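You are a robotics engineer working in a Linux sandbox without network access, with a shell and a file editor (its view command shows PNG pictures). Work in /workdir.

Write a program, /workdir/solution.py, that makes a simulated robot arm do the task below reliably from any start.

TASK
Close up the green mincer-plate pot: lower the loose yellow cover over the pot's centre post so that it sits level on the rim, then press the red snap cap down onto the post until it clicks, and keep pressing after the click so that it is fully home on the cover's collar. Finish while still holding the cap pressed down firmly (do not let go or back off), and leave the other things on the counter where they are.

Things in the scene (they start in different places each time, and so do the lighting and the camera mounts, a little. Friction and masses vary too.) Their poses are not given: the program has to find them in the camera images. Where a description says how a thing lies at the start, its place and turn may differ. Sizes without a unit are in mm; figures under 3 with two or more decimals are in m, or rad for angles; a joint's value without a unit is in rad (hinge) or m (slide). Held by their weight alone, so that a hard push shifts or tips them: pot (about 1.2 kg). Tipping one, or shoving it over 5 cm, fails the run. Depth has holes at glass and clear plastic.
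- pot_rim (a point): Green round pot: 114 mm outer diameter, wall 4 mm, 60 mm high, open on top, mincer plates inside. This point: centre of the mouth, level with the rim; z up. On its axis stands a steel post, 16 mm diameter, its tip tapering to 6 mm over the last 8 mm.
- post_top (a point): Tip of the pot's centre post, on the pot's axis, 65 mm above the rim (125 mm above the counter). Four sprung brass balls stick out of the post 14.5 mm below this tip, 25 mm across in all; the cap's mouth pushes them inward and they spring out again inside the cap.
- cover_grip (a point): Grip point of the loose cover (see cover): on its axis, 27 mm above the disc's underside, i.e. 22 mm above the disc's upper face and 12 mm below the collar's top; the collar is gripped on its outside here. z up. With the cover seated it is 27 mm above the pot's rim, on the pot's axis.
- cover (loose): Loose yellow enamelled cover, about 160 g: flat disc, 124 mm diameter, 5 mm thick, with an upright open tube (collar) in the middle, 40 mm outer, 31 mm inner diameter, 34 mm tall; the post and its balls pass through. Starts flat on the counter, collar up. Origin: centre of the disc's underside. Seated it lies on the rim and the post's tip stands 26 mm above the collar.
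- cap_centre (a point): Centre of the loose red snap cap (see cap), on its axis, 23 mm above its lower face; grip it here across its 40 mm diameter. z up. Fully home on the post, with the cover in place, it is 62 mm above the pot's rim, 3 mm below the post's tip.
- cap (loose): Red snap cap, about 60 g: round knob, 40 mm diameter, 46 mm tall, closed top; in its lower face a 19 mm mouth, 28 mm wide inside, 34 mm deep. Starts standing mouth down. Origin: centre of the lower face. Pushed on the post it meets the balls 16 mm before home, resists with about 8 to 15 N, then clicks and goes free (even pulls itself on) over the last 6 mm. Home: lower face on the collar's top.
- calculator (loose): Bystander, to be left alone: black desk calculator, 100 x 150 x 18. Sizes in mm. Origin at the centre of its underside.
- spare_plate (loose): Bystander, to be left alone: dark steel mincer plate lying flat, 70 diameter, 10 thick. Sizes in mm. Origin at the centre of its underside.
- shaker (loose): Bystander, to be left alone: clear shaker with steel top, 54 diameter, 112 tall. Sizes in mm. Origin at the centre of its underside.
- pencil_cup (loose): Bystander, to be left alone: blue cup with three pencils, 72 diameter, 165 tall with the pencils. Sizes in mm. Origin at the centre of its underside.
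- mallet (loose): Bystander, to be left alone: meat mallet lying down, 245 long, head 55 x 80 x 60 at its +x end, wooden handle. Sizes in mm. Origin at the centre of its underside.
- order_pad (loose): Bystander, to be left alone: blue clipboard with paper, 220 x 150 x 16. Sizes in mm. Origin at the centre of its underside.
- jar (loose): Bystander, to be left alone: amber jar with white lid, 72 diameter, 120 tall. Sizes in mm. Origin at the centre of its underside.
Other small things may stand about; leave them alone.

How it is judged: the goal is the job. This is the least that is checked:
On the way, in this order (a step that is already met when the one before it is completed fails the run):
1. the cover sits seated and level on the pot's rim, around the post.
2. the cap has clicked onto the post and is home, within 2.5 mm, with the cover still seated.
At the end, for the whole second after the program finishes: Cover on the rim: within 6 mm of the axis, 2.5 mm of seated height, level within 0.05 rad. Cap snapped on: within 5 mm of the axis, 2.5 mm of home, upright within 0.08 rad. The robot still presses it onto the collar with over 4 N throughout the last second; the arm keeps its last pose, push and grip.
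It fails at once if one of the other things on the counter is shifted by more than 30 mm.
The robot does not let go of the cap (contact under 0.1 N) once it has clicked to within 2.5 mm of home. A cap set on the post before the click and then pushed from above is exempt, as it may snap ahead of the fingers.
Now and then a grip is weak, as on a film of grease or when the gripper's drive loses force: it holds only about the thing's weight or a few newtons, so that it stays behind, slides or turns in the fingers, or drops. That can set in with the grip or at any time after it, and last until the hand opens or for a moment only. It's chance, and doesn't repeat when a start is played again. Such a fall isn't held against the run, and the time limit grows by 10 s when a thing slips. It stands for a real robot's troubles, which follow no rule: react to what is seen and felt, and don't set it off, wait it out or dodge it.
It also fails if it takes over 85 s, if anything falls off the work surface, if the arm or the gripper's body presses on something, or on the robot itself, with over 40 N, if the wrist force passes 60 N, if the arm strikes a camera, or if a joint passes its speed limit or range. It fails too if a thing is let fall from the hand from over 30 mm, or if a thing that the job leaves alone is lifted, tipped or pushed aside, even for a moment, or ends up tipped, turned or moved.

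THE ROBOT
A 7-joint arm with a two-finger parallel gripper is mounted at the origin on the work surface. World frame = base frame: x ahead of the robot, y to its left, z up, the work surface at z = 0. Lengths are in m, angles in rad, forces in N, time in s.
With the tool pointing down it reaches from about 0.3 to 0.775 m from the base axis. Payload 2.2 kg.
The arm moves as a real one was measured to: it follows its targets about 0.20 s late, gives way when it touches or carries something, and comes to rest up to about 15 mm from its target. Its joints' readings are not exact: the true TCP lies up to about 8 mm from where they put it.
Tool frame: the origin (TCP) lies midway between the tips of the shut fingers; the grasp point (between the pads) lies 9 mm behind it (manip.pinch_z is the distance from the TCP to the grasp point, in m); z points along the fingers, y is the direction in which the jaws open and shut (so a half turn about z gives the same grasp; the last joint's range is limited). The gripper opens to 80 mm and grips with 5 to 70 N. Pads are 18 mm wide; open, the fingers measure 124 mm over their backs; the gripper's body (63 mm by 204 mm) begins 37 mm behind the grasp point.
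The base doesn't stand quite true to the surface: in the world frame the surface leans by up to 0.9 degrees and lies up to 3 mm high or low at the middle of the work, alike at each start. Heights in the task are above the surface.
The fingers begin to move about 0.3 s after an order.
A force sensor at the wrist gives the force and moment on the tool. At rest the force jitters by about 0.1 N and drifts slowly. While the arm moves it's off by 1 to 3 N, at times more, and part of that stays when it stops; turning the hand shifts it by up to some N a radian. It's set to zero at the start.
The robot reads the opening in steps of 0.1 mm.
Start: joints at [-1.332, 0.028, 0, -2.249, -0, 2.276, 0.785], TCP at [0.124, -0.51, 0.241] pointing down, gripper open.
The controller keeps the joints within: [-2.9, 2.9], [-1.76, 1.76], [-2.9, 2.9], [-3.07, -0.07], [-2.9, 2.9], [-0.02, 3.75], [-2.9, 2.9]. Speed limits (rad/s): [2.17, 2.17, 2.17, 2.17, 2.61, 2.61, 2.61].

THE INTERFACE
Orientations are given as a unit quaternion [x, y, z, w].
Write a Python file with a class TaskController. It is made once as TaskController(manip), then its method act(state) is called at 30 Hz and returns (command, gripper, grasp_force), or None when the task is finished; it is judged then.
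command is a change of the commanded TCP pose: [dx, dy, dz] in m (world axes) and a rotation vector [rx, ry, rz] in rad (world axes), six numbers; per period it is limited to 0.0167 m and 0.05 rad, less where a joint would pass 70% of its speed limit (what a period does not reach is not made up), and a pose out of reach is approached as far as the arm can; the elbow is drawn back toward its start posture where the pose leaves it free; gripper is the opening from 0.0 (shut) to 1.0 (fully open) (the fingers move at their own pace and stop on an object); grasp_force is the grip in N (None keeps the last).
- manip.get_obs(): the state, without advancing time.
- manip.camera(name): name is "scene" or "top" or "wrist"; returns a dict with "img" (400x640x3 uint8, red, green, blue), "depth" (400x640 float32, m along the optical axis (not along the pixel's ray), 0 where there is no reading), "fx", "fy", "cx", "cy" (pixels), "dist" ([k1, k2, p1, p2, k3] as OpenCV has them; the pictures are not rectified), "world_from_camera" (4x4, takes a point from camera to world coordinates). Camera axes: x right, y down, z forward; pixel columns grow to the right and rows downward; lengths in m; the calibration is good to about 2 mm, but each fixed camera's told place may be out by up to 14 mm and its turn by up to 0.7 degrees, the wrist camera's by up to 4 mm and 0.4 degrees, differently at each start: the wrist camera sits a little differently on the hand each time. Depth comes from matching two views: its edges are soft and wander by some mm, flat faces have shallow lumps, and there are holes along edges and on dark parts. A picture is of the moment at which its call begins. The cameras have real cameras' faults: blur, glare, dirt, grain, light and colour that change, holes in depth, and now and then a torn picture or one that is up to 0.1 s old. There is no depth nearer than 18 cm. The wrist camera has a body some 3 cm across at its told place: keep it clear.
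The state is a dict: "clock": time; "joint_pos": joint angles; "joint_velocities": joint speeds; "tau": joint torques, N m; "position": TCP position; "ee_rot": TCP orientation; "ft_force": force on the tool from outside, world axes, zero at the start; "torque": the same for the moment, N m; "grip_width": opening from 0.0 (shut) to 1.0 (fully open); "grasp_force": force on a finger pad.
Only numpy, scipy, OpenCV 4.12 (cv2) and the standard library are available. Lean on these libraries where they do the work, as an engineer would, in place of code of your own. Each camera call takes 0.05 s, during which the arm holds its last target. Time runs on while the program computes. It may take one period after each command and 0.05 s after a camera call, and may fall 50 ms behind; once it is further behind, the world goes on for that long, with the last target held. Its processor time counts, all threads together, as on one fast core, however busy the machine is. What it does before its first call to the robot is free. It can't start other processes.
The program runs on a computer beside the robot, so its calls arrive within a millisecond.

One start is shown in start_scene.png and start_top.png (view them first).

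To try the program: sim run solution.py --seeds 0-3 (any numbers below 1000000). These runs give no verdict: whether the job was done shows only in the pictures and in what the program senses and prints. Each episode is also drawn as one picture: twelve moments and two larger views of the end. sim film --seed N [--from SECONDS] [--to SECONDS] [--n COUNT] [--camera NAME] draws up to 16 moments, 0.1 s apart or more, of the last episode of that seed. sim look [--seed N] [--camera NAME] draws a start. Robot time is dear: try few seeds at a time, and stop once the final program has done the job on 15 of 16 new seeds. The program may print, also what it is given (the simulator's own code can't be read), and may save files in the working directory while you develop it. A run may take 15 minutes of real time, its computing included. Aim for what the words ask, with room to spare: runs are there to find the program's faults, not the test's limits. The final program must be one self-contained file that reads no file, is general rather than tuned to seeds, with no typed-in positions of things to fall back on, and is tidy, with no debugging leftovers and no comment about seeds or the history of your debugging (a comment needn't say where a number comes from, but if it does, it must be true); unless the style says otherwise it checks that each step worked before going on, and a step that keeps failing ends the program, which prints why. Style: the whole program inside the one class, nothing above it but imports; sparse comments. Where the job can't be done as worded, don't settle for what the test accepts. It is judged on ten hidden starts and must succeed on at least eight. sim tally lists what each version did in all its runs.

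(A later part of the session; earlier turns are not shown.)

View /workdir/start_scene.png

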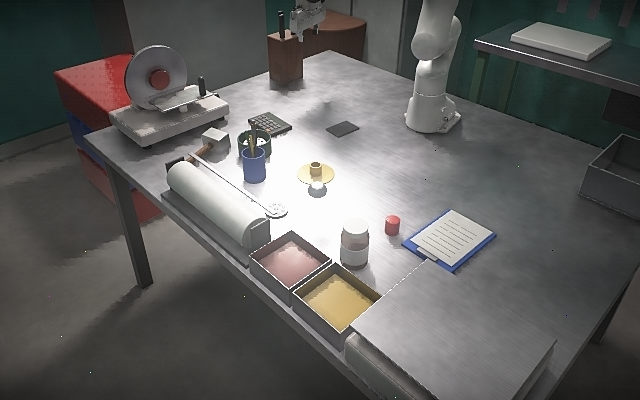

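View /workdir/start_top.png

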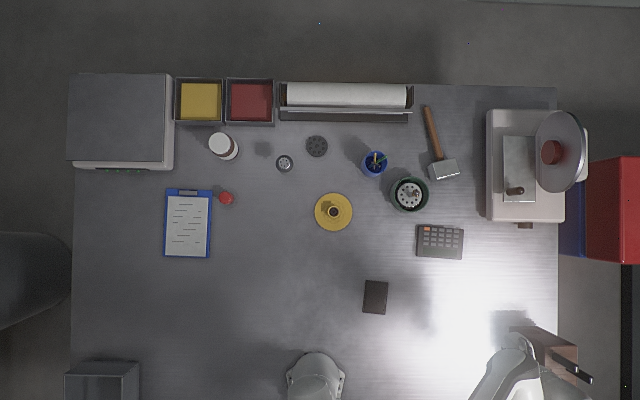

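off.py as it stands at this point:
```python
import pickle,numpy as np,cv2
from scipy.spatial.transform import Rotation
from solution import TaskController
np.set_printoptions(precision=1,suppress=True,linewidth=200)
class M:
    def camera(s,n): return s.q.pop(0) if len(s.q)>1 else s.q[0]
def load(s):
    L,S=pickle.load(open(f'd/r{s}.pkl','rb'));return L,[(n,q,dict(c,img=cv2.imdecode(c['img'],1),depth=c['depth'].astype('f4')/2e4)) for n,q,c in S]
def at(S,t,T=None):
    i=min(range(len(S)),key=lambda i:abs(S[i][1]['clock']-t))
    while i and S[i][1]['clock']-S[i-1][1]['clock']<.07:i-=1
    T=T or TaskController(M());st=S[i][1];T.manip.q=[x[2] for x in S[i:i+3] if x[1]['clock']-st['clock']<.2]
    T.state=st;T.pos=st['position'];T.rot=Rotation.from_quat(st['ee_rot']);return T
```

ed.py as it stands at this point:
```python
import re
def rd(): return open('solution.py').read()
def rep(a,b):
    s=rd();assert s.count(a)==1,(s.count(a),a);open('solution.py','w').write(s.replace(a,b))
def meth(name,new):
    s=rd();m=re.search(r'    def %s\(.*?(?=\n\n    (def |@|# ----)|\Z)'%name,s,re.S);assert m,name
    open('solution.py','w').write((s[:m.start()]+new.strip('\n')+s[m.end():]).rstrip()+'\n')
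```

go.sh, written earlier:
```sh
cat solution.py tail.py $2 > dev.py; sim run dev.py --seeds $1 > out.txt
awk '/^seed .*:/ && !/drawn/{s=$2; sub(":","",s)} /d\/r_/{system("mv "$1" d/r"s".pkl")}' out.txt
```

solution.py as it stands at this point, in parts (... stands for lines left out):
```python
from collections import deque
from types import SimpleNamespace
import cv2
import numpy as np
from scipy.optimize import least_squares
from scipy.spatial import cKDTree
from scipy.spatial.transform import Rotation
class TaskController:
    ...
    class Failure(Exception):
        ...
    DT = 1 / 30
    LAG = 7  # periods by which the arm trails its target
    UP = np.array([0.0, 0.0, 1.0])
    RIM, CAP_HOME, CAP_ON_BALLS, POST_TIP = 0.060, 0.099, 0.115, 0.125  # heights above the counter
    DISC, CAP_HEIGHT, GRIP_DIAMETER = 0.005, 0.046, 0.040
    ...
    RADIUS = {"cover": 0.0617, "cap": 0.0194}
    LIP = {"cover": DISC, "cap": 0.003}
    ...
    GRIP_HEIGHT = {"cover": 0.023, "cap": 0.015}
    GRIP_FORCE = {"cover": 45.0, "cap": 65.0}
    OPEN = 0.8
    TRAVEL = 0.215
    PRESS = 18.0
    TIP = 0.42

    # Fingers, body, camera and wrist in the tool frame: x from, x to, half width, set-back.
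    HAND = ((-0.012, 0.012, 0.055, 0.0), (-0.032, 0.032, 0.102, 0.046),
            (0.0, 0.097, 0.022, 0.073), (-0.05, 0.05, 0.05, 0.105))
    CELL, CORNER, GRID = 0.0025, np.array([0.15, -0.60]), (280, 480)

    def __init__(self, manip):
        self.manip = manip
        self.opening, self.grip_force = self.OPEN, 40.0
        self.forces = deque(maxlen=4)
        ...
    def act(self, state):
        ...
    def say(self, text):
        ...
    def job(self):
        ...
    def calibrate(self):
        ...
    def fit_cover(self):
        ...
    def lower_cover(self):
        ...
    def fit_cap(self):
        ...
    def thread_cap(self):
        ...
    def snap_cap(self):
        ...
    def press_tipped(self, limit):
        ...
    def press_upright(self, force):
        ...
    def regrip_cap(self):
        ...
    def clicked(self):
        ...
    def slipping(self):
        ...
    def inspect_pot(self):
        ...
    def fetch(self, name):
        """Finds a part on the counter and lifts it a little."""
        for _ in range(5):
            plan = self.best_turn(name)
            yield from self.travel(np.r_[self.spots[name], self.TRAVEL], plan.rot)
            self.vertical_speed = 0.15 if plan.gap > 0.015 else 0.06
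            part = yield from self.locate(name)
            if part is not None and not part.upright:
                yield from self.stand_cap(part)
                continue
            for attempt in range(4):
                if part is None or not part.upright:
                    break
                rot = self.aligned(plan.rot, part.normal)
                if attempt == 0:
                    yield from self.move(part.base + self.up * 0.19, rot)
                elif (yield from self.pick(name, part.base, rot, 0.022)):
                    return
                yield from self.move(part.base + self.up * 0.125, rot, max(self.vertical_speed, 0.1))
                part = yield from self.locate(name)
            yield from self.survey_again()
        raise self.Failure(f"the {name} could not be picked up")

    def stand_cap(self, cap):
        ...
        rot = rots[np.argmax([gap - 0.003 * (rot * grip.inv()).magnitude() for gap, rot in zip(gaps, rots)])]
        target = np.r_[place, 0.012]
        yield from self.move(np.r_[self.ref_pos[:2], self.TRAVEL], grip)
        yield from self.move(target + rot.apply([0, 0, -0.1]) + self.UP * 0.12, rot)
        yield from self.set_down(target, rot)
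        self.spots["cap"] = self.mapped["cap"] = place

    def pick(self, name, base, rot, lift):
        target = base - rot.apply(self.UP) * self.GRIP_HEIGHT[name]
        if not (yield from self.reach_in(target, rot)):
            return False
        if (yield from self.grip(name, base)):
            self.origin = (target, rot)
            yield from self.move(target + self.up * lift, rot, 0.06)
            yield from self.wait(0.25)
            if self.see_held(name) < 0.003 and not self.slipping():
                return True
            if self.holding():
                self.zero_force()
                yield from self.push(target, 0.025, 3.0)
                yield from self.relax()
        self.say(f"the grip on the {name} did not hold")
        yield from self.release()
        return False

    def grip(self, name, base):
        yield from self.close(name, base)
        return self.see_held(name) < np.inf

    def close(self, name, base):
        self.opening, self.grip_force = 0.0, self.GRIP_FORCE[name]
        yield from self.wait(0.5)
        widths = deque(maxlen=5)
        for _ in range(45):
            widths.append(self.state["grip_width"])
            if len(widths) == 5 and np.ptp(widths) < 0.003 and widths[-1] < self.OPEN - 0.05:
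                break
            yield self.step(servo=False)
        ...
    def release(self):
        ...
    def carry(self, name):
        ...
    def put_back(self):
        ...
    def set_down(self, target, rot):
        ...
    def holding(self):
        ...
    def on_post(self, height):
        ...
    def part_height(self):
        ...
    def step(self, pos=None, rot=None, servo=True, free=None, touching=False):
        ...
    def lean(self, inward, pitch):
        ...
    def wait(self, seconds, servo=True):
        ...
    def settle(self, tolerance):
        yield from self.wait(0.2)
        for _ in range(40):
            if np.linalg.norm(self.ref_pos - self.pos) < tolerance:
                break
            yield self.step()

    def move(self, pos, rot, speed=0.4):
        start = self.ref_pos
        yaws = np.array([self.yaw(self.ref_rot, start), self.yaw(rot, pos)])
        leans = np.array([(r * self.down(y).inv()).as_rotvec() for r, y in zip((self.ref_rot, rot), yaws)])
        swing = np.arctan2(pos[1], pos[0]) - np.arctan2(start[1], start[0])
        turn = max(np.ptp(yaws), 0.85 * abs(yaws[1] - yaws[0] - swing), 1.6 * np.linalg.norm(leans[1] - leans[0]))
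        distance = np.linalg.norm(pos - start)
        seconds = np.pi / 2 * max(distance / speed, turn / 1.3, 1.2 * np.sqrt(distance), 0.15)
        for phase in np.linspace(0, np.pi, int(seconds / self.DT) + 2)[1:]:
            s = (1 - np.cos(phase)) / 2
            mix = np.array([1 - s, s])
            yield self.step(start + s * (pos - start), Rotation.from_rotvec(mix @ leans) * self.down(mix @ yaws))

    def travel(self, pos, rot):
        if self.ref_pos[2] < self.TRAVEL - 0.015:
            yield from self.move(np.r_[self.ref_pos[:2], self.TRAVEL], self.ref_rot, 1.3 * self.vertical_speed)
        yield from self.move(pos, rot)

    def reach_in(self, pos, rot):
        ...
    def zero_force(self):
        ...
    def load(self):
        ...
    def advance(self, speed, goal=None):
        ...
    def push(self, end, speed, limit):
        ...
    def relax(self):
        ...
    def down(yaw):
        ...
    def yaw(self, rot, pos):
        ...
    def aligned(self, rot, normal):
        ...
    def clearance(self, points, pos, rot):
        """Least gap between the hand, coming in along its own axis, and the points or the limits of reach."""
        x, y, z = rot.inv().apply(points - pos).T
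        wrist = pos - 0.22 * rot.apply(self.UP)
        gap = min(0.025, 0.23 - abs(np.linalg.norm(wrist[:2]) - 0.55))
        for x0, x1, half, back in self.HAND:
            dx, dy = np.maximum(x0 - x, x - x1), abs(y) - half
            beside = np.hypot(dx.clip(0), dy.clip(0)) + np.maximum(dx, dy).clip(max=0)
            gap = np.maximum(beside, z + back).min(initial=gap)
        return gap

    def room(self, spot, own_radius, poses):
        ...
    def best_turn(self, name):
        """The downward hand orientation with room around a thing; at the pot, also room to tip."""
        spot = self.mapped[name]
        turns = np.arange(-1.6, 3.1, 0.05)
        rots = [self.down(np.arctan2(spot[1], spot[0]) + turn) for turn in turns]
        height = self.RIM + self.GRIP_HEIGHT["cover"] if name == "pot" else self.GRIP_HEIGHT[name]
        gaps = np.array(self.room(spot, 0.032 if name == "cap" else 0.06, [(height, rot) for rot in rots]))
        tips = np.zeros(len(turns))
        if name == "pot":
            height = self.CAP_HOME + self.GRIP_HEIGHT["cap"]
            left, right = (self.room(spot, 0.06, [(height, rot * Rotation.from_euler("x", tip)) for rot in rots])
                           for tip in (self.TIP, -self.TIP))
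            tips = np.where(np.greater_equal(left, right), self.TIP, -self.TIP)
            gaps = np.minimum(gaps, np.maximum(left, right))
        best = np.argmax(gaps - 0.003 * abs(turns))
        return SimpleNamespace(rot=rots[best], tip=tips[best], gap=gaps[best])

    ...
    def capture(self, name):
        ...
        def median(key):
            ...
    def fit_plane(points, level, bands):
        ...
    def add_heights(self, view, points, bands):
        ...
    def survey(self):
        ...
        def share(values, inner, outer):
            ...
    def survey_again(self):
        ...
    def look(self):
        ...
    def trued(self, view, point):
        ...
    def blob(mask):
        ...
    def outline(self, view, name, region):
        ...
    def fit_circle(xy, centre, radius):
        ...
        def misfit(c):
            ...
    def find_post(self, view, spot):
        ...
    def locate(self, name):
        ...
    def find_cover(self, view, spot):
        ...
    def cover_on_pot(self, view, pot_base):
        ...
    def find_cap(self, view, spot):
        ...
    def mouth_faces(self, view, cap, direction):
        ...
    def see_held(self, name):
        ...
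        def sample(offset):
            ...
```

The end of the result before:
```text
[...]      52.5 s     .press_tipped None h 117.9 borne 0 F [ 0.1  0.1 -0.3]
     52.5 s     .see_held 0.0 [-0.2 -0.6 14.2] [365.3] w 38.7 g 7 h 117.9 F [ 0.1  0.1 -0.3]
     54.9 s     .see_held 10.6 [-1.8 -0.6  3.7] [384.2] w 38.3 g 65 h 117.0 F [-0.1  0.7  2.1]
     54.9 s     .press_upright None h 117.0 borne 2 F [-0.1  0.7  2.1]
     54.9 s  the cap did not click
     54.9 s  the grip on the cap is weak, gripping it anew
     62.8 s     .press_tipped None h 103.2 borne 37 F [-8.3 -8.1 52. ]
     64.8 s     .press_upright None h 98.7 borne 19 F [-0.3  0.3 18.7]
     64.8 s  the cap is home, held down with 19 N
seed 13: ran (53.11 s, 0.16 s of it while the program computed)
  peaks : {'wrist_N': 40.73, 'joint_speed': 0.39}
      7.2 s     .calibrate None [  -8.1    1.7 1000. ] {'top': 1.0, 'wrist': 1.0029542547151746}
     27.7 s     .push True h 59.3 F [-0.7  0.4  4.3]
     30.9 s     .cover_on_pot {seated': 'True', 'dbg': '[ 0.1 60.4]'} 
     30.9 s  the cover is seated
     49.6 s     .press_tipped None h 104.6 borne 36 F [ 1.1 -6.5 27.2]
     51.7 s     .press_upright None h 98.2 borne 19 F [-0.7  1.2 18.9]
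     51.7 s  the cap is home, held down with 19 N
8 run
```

```bash
cd /workdir; awk '/^seed 8:/,/^seed 10:/' out.txt | cut -c1-130; cat > t11.py <<'E'
from off import *
import sys
I=np.zeros((700,700*len(sys.argv[1:]),3),'u1');J=[]
for k,s in enumerate(sys.argv[1:]):
  L,S=load(s);T=at(S,0);T.survey();p=T.mapped['cap'];pl=T.best_turn('cap');print(pl.gap)
  P=T.obstacles[np.linalg.norm(T.obstacles[:,:2]-p,axis=1)<.17];o=np.array([350+700*k,350])
  for q in P[np.argsort(P[:,2])]:
    c=cv2.applyColorMap(np.uint8([[min(255,q[2]/.17*255)]]),cv2.COLORMAP_TURBO)[0,0].tolist()
    cv2.circle(I,(o-(q[:2]-p)[::-1]*2000).astype(int),2,c,-1)
  for x0,x1,h,_ in T.HAND:
    b=pl.rot.apply([[x0,h,0],[x0,-h,0],[x1,-h,0],[x1,h,0]]);cv2.polylines(I,[(o-b[:,1::-1]*2000).astype('i4')],1,(255,)*3)
  J.append(cv2.resize(S[0][2]['img'][90:290,150:500,::-1],None,fx=2,fy=2))
cv2.imwrite('m.png',np.vstack([I,np.hstack(J)]))
E
python3 t11.py 10 9
```

View /workdir/m.png

```text
seed 8: ran (66.69 s, 0.44 s of it while the program computed)
  peaks (forces smoothed over 0.04 s; joint_speed as a share of its limit): {'wrist_N': 40.12, 'joint_speed': 0.59}
  printed:
      0.0 s     .best_turn {'rot': '', 'tip': '0.0', 'gap': '25.0'} 
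      4.6 s     .calibrate None [-14.    5.4 999.9] {'top': 1.0, 'wrist': 1.004539727039467}
      4.6 s     .best_turn {'rot': '', 'tip': '420.0', 'gap': '25.0'} 
      6.9 s     .find_post [476.4  15.1   1.1] 
      6.9 s     .cover_on_pot None 
      6.9 s     .best_turn {'rot': '', 'tip': '0.0', 'gap': '25.0'} 
      8.8 s     .locate {'base': '[ 464.8 -229.1    3. ]', 'normal': '[-18.   23.1 999.6]', 'radius': '61.7', 'upright': 'True'} 
     10.4 s     .locate {'base': '[ 464.9 -228.7    3.1]', 'normal': '[-19.   21.1 999.6]', 'radius': '61.6', 'upright': 'True'} 
     12.3 s     .settle None [ 0.4 -0.5  0.5] [-2.9  1.8  0.2]
     13.0 s     .see_held 0.0 [-0.8 -1.9 21.9] [389.8] w 39.1 g 45 h 0.7 F [ 0.1 -0.2  0.2]
     14.0 s     .see_held 0.6 [-1.2 -1.9 22.4] [388.6] w 38.4 g 45 h 16.4 F [-0.2  0.5 -2.2]
     17.0 s     .see_held 1.1 [-1.2 -1.9 22.9] [390.4] w 38.4 g 45 h 174.1 F [ 1.6  0.7 -0.5]
     18.0 s     .settle None [ 0.3 -0.2  1.2] [2.2 1.4 5.8]
     19.5 s     .push False h 71.9 F [1.1 0.3 0.3]
     20.3 s     .push True h 59.2 F [-0.6 -0.1  4.4]
     21.6 s     .best_turn {'rot': '', 'tip': '420.0', 'gap': '25.0'} 
     23.7 s     .find_post [476.5  14.6   1.1] 
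     23.7 s     .cover_on_pot {'base': '[472.3  15.8  61.6]', 'normal': '[-24.6  15.5 999.6]', 'radius': '61.6', 'upright': 'True'
     23.7 s  the cover is seated
     23.7 s     .best_turn {'rot': '', 'tip': '0.0', 'gap': '20.8'} 
     28.2 s     .locate {'base': '[622.7 157.9   1.9]', 'normal': '[-30.    7.7 999.5]', 'upright': 'True', 'heading': '993.0'} 
     29.9 s     .locate {'base': '[623.1 158.3   2.4]', 'normal': '[-29.5   5.9 999.5]', 'upright': 'True', 'heading': '1452.9'} 
     31.9 s     .settle None [0.5 0.4 0.3] [-0.   0.5 -4.8]
     32.8 s     .see_held 0.0 [ 3.8 -1.7 14. ] [372.4] w 38.7 g 6 h -0.3 F [-0.  -0.1  0.2]
     33.8 s     .see_held 2.0 [ 3.8 -1.7 16. ] [383.2] w 38.7 g 6 h 16.2 F [ 0.5  0.3 -1. ]
     35.4 s     .push False h -1.4 F [-0.6  0.4  1.4]
     35.4 s  the grip on the cap did not hold
     37.8 s     .locate {'base': '[618.4 156.1   8.8]', 'normal': '[-29.1   5.6 999.6]', 'upright': 'False', 'heading': '1467.2'} 
     41.8 s     .best_turn {'rot': '', 'tip': '0.0', 'gap': '25.0'} 
     45.6 s     .locate {'base': '[617.6 155.7   1.8]', 'normal': '[-29.3   6.9 999.5]', 'upright': 'True', 'heading': '3020.9'} 
     47.3 s     .locate {'base': '[617.  156.1   2.3]', 'normal': '[-29.3   5.8 999.6]', 'upright': 'True', 'heading': '2752.3'} 
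     49.2 s     .settle None [ 0.5 -0.   0.4] [-0.6  0.3 -0.1]
     50.0 s     .see_held 0.0 [ 1.9 -2.1 14. ] [370.8] w 38.3 g 65 h -0.3 F [-0.6  0.4  0.4]
     51.0 s     .see_held 0.0 [ 1.9 -2.1 14. ] [383.] w 38.3 g 65 h 18.1 F [-0.1 -0.1 -1. ]
     56.8 s     .see_held 0.4 [ 1.5 -2.1 14. ] [337.1] w 38.3 g 65 h 173.3 F [ 5.7 -7.7 -0.9]
     58.2 s     .settle None [-0.2 -0.  -0.8] [-1.9 -1.8 -1.9]
     59.3 s     .push False h 117.6 F [-0.3  0.3  1.4]
     63.2 s     .press_tipped None h 104.8 borne 33 F [ 5.6 -3.4  7.9]
     63.2 s     .see_held 0.4 [ 1.5 -2.1 14. ] [335.9] w 38.3 g 65 h 104.8 F [ 5.6 -3.4  7.9]
     65.2 s     .see_held 0.4 [ 1.5 -2.1 14. ] [308.3] w 38.3 g 65 h 98.8 F [-0.8  1.2 18.3]
     65.2 s     .press_upright None h 98.8 borne 19 F [-0.8  1.2 18.3]
     65.2 s  the cap is home, held down with 18 N
    d/r_769418360.pkl
seed 9: ran (73.67 s, 0.3 s of it while the program computed)
  peaks (forces smoothed over 0.04 s; joint_speed as a share of its limit): {'wrist_N': 39.61, 'joint_speed': 0.39}
  printed:
      0.0 s     .best_turn {'rot': '', 'tip': '0.0', 'gap': '25.0'} 
      7.2 s     .calibrate None [  -7.4   -2.1 1000. ] {'top': 1.0, 'wrist': 1.0060716467835193}
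      7.2 s     .best_turn {'rot': '', 'tip': '-420.0', 'gap': '25.0'} 
     11.4 s     .find_post [ 365.9 -363.1    3.7] 
     11.4 s     .cover_on_pot None 
     11.4 s     .best_turn {'rot': '', 'tip': '0.0', 'gap': '25.0'} 
     14.9 s     .locate {'base': '[470.9 328.7   0.3]', 'normal': '[-30.6  -1.1 999.5]', 'radius': '61.7', 'upright': 'True'} 
     16.6 s     .locate {'base': '[470.5 329.1   0.5]', 'normal': '[-29.2  -3.2 999.6]', 'radius': '61.6', 'upright': 'True'} 
     18.5 s     .settle None [0.6 0.1 0.6] [-2.9 -2.1  1.5]
     19.2 s     .see_held 0.0 [-0.7  1.1 21.9] [359.] w 39.0 g 45 h -5.5 F [-0.1 -0.1  0.9]
     20.2 s     .see_held 0.5 [-0.7  1.1 22.4] [356.4] w 39.0 g 45 h 10.1 F [ 0.4  0.1 -1.8]
     25.0 s     .see_held 1.5 [-0.7  1.1 23.4] [359.6] w 39.0 g 45 h 169.8 F [ 2.9 -0.5 -1.1]
     27.0 s     .settle None [ 1.7 -0.4 -2.6] [ 7.6 -6.  -0.6]
     28.7 s     .push False h 71.0 F [-0.1 -0.5 -0.3]
     29.5 s     .push True h 58.6 F [-0.5  0.4  4.7]
     30.6 s     .best_turn {'rot': '', 'tip': '-420.0', 'gap': '25.0'} 
     32.8 s     .find_post [ 365.6 -363.3    3.6] 
     32.8 s     .cover_on_pot {'base': '[ 362.9 -357.2   64.3]', 'normal': '[-17.4  28.2 999.5]', 'radius': '61.5', 'upright': 'Tr
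     32.8 s  the cover is seated
     32.8 s     .best_turn {'rot': '', 'tip': '0.0', 'gap': '12.9'} 
     37.9 s     .locate {'base': '[644.1 -84.8   4.3]', 'normal': '[-22.7  14.2 999.6]', 'upright': 'True', 'heading': '2288.7'} 
     39.8 s     .locate {'base': '[644.1 -84.8   4.6]', 'normal': '[-22.7  13.  999.7]', 'upright': 'True', 'heading': '2380.5'} 
     43.2 s     .settle None [-0.2  0.  -0.5] [0.5 0.8 0.1]
     44.1 s     .see_held 0.0 [ 0.5  1.1 14.6] [361.3] w 38.5 g 29 h -2.1 F [ 0.3 -0.1 -0.5]
     45.1 s     .see_held 0.0 [ 0.5  1.1 14.6] [359.4] w 38.5 g 29 h 16.1 F [ 0.5 -0.7 -0.8]
     46.6 s     .push False h -1.7 F [-0.7  0.5  0.4]
     46.6 s  the grip on the cap did not hold
     49.5 s     .locate {'base': '[642.1 -83.1   4.6]', 'normal': '[-22.7  13.2 999.7]', 'upright': 'True', 'heading': '2260.8'} 
     52.9 s     .settle None [-0.2 -0.2 -0.5] [0.4 0.8 4.2]
     53.7 s     .see_held 0.0 [ 0.7  1.3 14.6] [358.3] w 38.3 g 65 h -2.1 F [ 0.2 -0.2 -0.2]
     54.7 s     .see_held 0.0 [ 0.7  1.3 14.6] [356.6] w 38.3 g 65 h 16.0 F [ 0.4  0.1 -0.7]
     62.6 s     .see_held 0.5 [ 0.7  1.3 14.1] [277.] w 38.3 g 65 h 174.7 F [ 4.5  2.2 -0.4]
     65.0 s     .settle None [ 1.  -0.3 -1. ] [ 1.9 -4.7 -1. ]
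     66.3 s     .push False h 117.6 F [-0.3  0.1  0. ]
     70.1 s     .press_tipped None h 106.4 borne 33 F [ 6.   1.6 24.8]
     70.1 s     .see_held 1.0 [ 0.7  1.3 13.6] [279.5] w 38.3 g 65 h 106.9 F [ 6.   1.6 24.8]
     72.2 s     .see_held 1.6 [ 1.1  1.3 13.1] [277.3] w 38.3 g 65 h 100.0 F [-0.9  0.3 18.1]
     72.2 s     .press_upright None h 100.0 borne 18 F [-0.9  0.3 18.1]
     72.2 s  the cap is home, held down with 18 N
    d/r_773841612.pkl
seed 10: ran (51.64 s, 0.19 s of it while the program computed)
0.003015363173845681
0.013003310897563493
```

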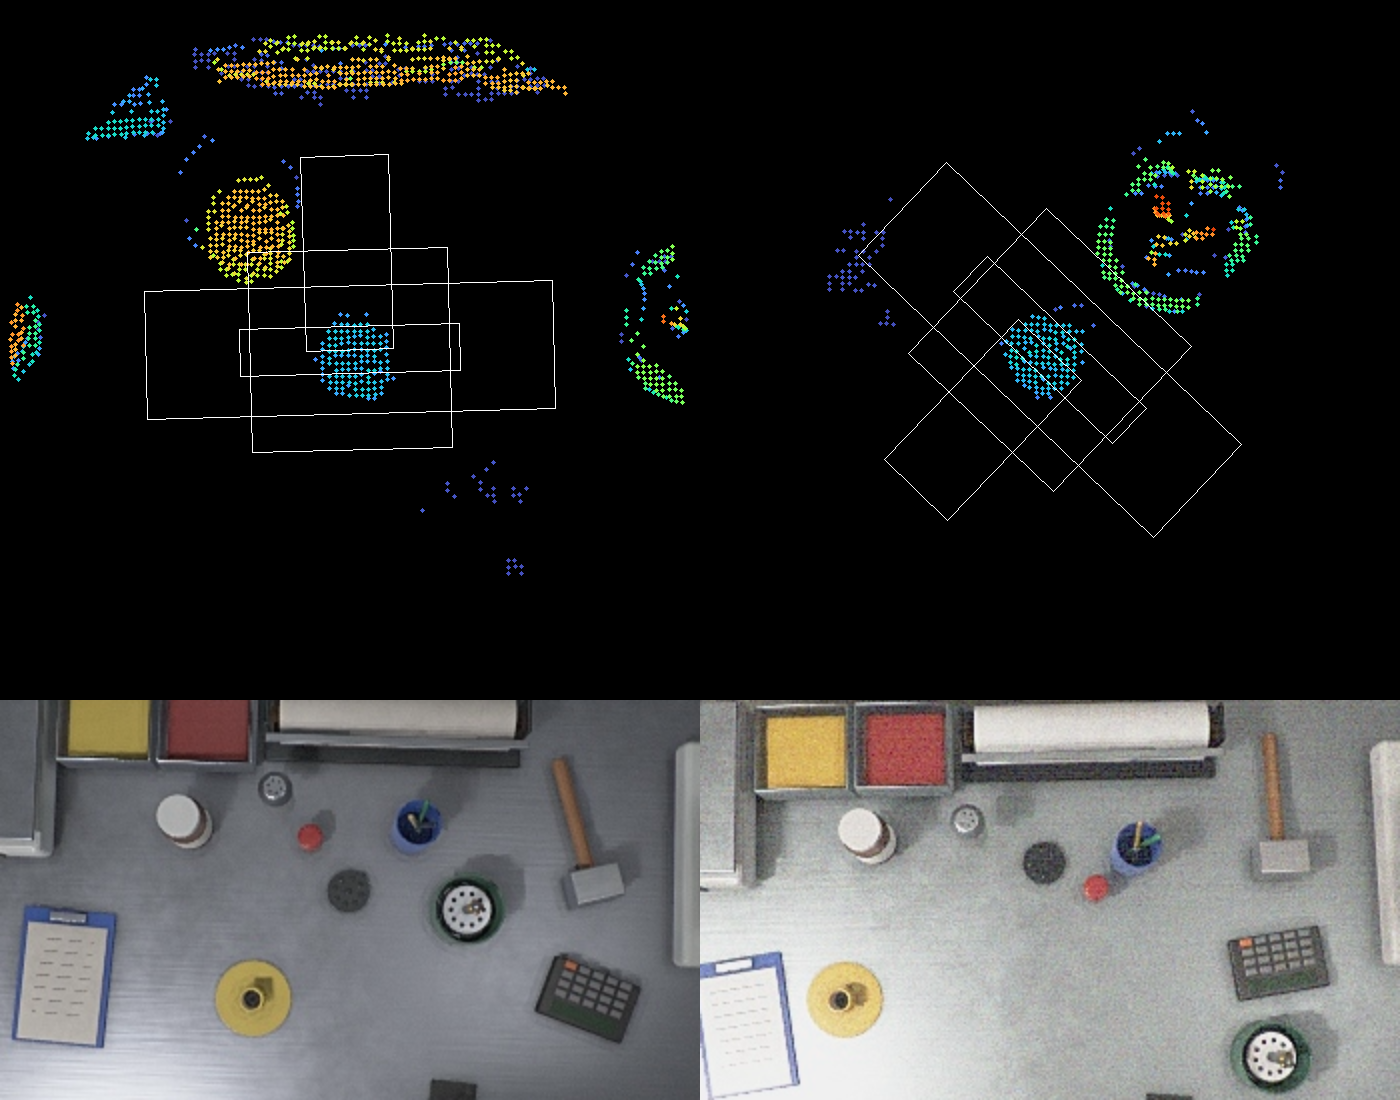

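```bash
cd /workdir; python3 -c "
from off import *
np.set_printoptions(precision=2)
for s in range(6,14):
  L,S=load(s);q=np.array([l['joint_pos'] for l in L]);T=TaskController(M())
  e=[l['joint_pos'][6]-.785+T.yaw(Rotation.from_quat(l['ee_rot']),l['position'])-np.arctan2(*l['position'][1::-1]) for l in L[:-300:10]]
  print(s,q.min(0),q.max(0),np.round([min(e),max(e)],2))"
cat > p7.py <<'E'
from ed import *
rep("np.arange(-1.6, 3.1, 0.05)","np.arange(-1.5, 3.0, 0.1) if name == \"pot\" else np.arange(-1.95, 3.51, 0.05)")
rep("gaps - 0.003 * abs(turns)","gaps - 0.002 * abs(turns)")
rep("gap = min(0.025,","gap = min(0.022,")
rep('''    # Fingers, body, camera and wrist in the tool frame: x from, x to, half width, set-back.
    HAND = ((-0.012, 0.012, 0.055, 0.0), (-0.032, 0.032, 0.102, 0.046),
            (0.0, 0.097, 0.022, 0.073), (-0.05, 0.05, 0.05, 0.105))''','''    # Fingers, body, camera and wrist in the tool frame: x from, x to, half width, rounding, set-back.
    HAND = ((-0.012, 0.012, 0.055, 0.0, 0.0), (-0.032, 0.032, 0.102, 0.0, 0.046),
            (0.0, 0.097, 0.022, 0.0, 0.073), (0.0, 0.0, 0.0, 0.048, 0.105))''')
rep("for x0, x1, half, back in","for x0, x1, half, rounding, back in")
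rep("np.maximum(beside, z + back)","np.maximum(beside - rounding, z + back)")
rep("self.up * 0.125, rot","self.up * 0.138, rot")
rep("plan.gap > 0.015 else 0.06","plan.gap > 0.014 else 0.06")
meth('move','''
    def move(self, pos, rot, speed=0.4):
        start = self.ref_pos
        yaws = np.array([self.yaw(self.ref_rot, start), self.yaw(rot, pos)])
        tilts = np.array([(r * self.down(y).inv()).as_rotvec() for r, y in zip((self.ref_rot, rot), yaws)])
        swing = np.arctan2(pos[1], pos[0]) - np.arctan2(start[1], start[0])
        turn = max(np.ptp(yaws), 0.85 * abs(yaws[1] - yaws[0] - swing)) + 1.8 * np.linalg.norm(tilts[1] - tilts[0])
        distance = np.linalg.norm(pos - start)
        cruise, ramp = max(distance / speed, turn / 1.35), min(0.25 + 3 * distance + 0.5 * turn, 0.9)
        speeds = np.convolve(np.ones(int(cruise / self.DT) + 1), np.hanning(int(ramp / self.DT) + 2)[1:-1])
        for s in np.cumsum(speeds) / speeds.sum():
            mix = np.array([1 - s, s])
            yield self.step(start + s * (pos - start), Rotation.from_rotvec(mix @ tilts) * self.down(mix @ yaws))
''')
meth('pick','''
    def pick(self, name, base, rot, lift):
        """Grips a part and lifts it a little; a grip that proves weak is taken anew."""
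        above = -rot.apply(self.UP) * self.GRIP_HEIGHT[name]
        if not (yield from self.reach_in(base + above, rot)):
            return False
        self.origin = (base + above, rot)
        for _ in range(3):
            if (yield from self.grip(name, base)) and not self.slipping():
                yield from self.move(base + above + self.up * lift, rot, 0.05)
                yield from self.wait(0.25)
                if self.see_held(name) < 0.003 and not self.slipping():
                    return True
                if self.holding():
                    self.zero_force()
                    yield from self.push(base + above + self.up * 0.002, 0.025, 3.0)
                    yield from self.relax()
            self.say(f"the grip on the {name} did not hold")
            between_fingers = self.holding()
            yield from self.release()
            if not between_fingers:
                break
            yield from self.move(base + above, rot, 0.04)
            yield from self.settle(0.0015)
        return False
''')
E
python3 p7.py
cat > x6.py <<'E'
# stage: lay the cap on its side first, skip the cover
def fit_cover(s):
    yield from s.inspect_pot()
    yield from s.fetch('cap')
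    a=(s.pot.base[0]*1e3)%3-1.2
    r=s.down(a)*Rotation.from_euler('y',-.8);r0=s.down(a)
    yield from s.travel(np.array([.5,.12,.2]),r0)
    yield from s.move(np.array([.5,.12,.1]),r)
    yield from s.set_down(np.array([.5,.12,.015]),r)
    yield from s.survey_again();s.say('LAID')
def snap(s): raise s.Failure('test done');yield
TaskController.fit_cover=fit_cover;TaskController.snap_cap=snap
E
sh go.sh 0,3 x6.py; grep -v -e drawn -e best_turn out.txt | cut -c1-150
```

```text
6 [-1.33 -0.12 -0.24 -2.37 -0.11  2.03  0.33] [ 0.21  0.82  0.41 -1.66  0.49  2.57  1.16] [-0.02  0.07]
7 [-1.33 -0.46 -0.26 -2.67 -0.13  2.05  0.17] [ 0.35  0.7   0.58 -1.79  0.63  2.99  1.32] [-0.15  0.08]
8 [-1.33 -0.33 -0.17 -2.52 -0.08  2.16 -2.03] [ 0.68  0.74  0.33 -1.83  0.67  2.83  0.87] [-0.06  0.07]
9 [-1.33 -0.7  -0.46 -2.82 -0.63  2.1  -1.66] [ 0.58  0.75  0.61 -1.76  0.3   2.73  1.41] [-0.24  0.09]
10 [-1.33 -0.65 -0.24 -2.78 -0.08  2.1   0.34] [ 0.29  0.86  0.48 -1.54  0.45  2.95  0.88] [-0.2   0.07]
11 [-1.33 -0.26 -0.21 -2.68 -0.14  2.13  0.17] [ 0.44  0.58  0.29 -2.06  0.62  3.01  0.89] [-0.06  0.12]
12 [-1.33 -0.38 -0.32 -2.62 -0.1   2.06 -1.81] [ 0.23  0.68  0.28 -1.81  0.45  2.89  0.83] [-0.07  0.08]
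13 [-1.33 -0.55 -0.32 -2.74 -0.2   1.94  0.22] [ 0.54  0.81  0.59 -1.45  0.54  2.9   0.97] [-0.18  0.12]
seed 0: ran (70.63 s, 0.29 s of it while the program computed)
  peaks (forces smoothed over 0.04 s; joint_speed as a share of its limit): {'wrist_N': 4.87, 'joint_speed': 0.68}
  printed:
      6.6 s     .calibrate None [  -9.2    1.8 1000. ] {'top': 1.0, 'wrist': 1.0110998518818397}
     10.3 s     .find_post [ 464.9 -308.8    3.5] 
     10.3 s     .cover_on_pot None 
     12.9 s     .locate {'base': '[454.2 -31.6   1.4]', 'normal': '[-23.4   7.7 999.7]', 'upright': 'True', 'heading': '2885.7'} 
     14.8 s     .locate {'base': '[454.4 -30.8   1.6]', 'normal': '[-23.6   5.6 999.7]', 'upright': 'True', 'heading': '174.0'} 
     17.0 s     .settle None [-0.  -0.  -0.1] [-0.9  1.   0.3]
     17.8 s     .see_held 0.0 [-0.7  1.2 14.1] [210.3] w 39.0 g 65 h -1.4 F [ 0.1 -0.   0.2]
     18.9 s     .see_held 0.5 [-0.7  1.2 14.6] [290.3] w 39.0 g 65 h 19.6 F [ 0.7 -0.1 -0.5]
     25.2 s     .settle None [-1.8  0.5  1.1] [ 5.3 14.8  4.5]
     26.5 s     .push True h 11.2 F [-0.7 -0.2  4.2]
     32.7 s  LAID
     35.5 s     .locate {'base': '[520.4 100.    1.3]', 'normal': '[-23.6   3.1 999.7]', 'upright': 'False', 'heading': '2414.2'} 
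     37.6 s     .mouth_faces True 
     41.7 s     .settle None [-1.   0.3 -0.7] [ 1.9 -0.7  4.2]
     49.3 s     .settle None [ 1.9 -1.2  0.7] [-4.7 -6.3  3.1]
     50.7 s     .push True h 17.8 F [-0.6  0.2  4.4]
     57.0 s     .locate {'base': '[476.9  77.2   0.9]', 'normal': '[-23.3   3.7 999.7]', 'upright': 'True', 'heading': '3042.4'} 
     58.8 s     .locate {'base': '[476.8  77.9   1.2]', 'normal': '[-23.5   1.7 999.7]', 'upright': 'True', 'heading': '3011.2'} 
     61.1 s     .settle None [ 0.3 -0.1 -0.5] [-3.3  0.2  1.5]
     61.8 s     .see_held 0.0 [-1.   1.  13.8] [203.4] w 38.8 g 65 h -1.9 F [-0.  -0.2  0.1]
     63.0 s     .see_held 0.0 [-1.   1.  13.8] [293.3] w 38.8 g 65 h 20.4 F [-0.1  0.4 -0.5]
     67.3 s     .see_held 0.5 [-1.   1.  14.3] [335.6] w 38.8 g 65 h 160.0 F [ 1.6  3.3 -0.8]
     68.3 s     .settle None [0.6 0.1 0.2] [ 3.1 -0.4 -1.7]
     69.3 s     .push False h 117.8 F [0.5 0.2 0.5]
    Giving up: test done
    d/r_286168046.pkl
seed 3: ran (69.2 s, 0.3 s of it while the program computed)
  peaks (forces smoothed over 0.04 s; joint_speed as a share of its limit): {'wrist_N': 4.29, 'joint_speed': 0.69}
  printed:
      4.9 s     .calibrate None [-13.    5.6 999.9] {'top': 1.0, 'wrist': 1.0030424896543504}
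      9.1 s     .find_post [429.9 317.6   0.3] 
      9.1 s     .cover_on_pot None 
     11.7 s     .locate {'base': '[490.3 -45.9   3. ]', 'normal': '[-22.9  10.6 999.7]', 'upright': 'True', 'heading': '3029.3'} 
     13.4 s     .locate {'base': '[490.1 -45.2   3. ]', 'normal': '[-23.3   8.8 999.7]', 'upright': 'True', 'heading': '261.0'} 
     15.6 s     .settle None [ 0.3  0.3 -0.6] [ 1.2  1.1 -4.8]
     16.4 s     .see_held 0.0 [-1.  -0.2 13.7] [346.5] w 38.3 g 65 h -0.2 F [ 0.4 -0.   0.2]
     17.6 s     .see_held 0.0 [-1.  -0.2 13.7] [366.8] w 38.3 g 65 h 22.4 F [-0.2  0.2 -0.6]
     23.8 s     .settle None [ 1.1 -2.5  1.1] [-16.8   6.6   8.8]
     25.1 s     .push True h 11.7 F [0.2 0.3 3.1]
     30.6 s  LAID
     33.2 s     .locate {'base': '[519.6 142.9   2.1]', 'normal': '[-23.5   4.6 999.7]', 'upright': 'False', 'heading': '721.4'} 
     35.1 s     .mouth_faces True 
     40.8 s     .settle None [-1.4 -0.5  0.2] [-0.2 -1.3 -2.1]
     48.7 s     .settle None [ 1.5 -1.2  1.9] [-2.   0.1 -0.2]
     49.9 s     .push True h 22.5 F [-0.5 -0.5  3.7]
     56.0 s     .locate {'base': '[500.6  77.5   2.3]', 'normal': '[-23.7   6.3 999.7]', 'upright': 'True', 'heading': '444.1'} 
     57.7 s     .locate {'base': '[500.1  78.4   2.4]', 'normal': '[-23.4   4.6 999.7]', 'upright': 'True', 'heading': '484.3'} 
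     60.0 s     .settle None [ 0.3 -0.1 -0.6] [-1.3  0.9  0.6]
     60.7 s     .see_held 0.0 [-1.1 -0.1 13.8] [372.1] w 39.0 g 65 h -0.3 F [-0.2  0.2 -0.2]
     61.9 s     .see_held 0.0 [-1.1 -0.1 13.8] [380.7] w 39.0 g 65 h 22.2 F [-0.2  0.3 -1. ]
     65.8 s     .see_held 0.0 [-1.1 -0.1 13.8] [435.7] w 39.0 g 65 h 161.3 F [-0.8  0.4 -0.7]
     66.9 s     .settle None [-0.3 -0.4  0.2] [-1.7  0.3 -0.4]
     67.9 s     .push False h 118.0 F [-1.   0.3  1. ]
    Giving up: test done
    d/r_280748563.pkl
2 run
```

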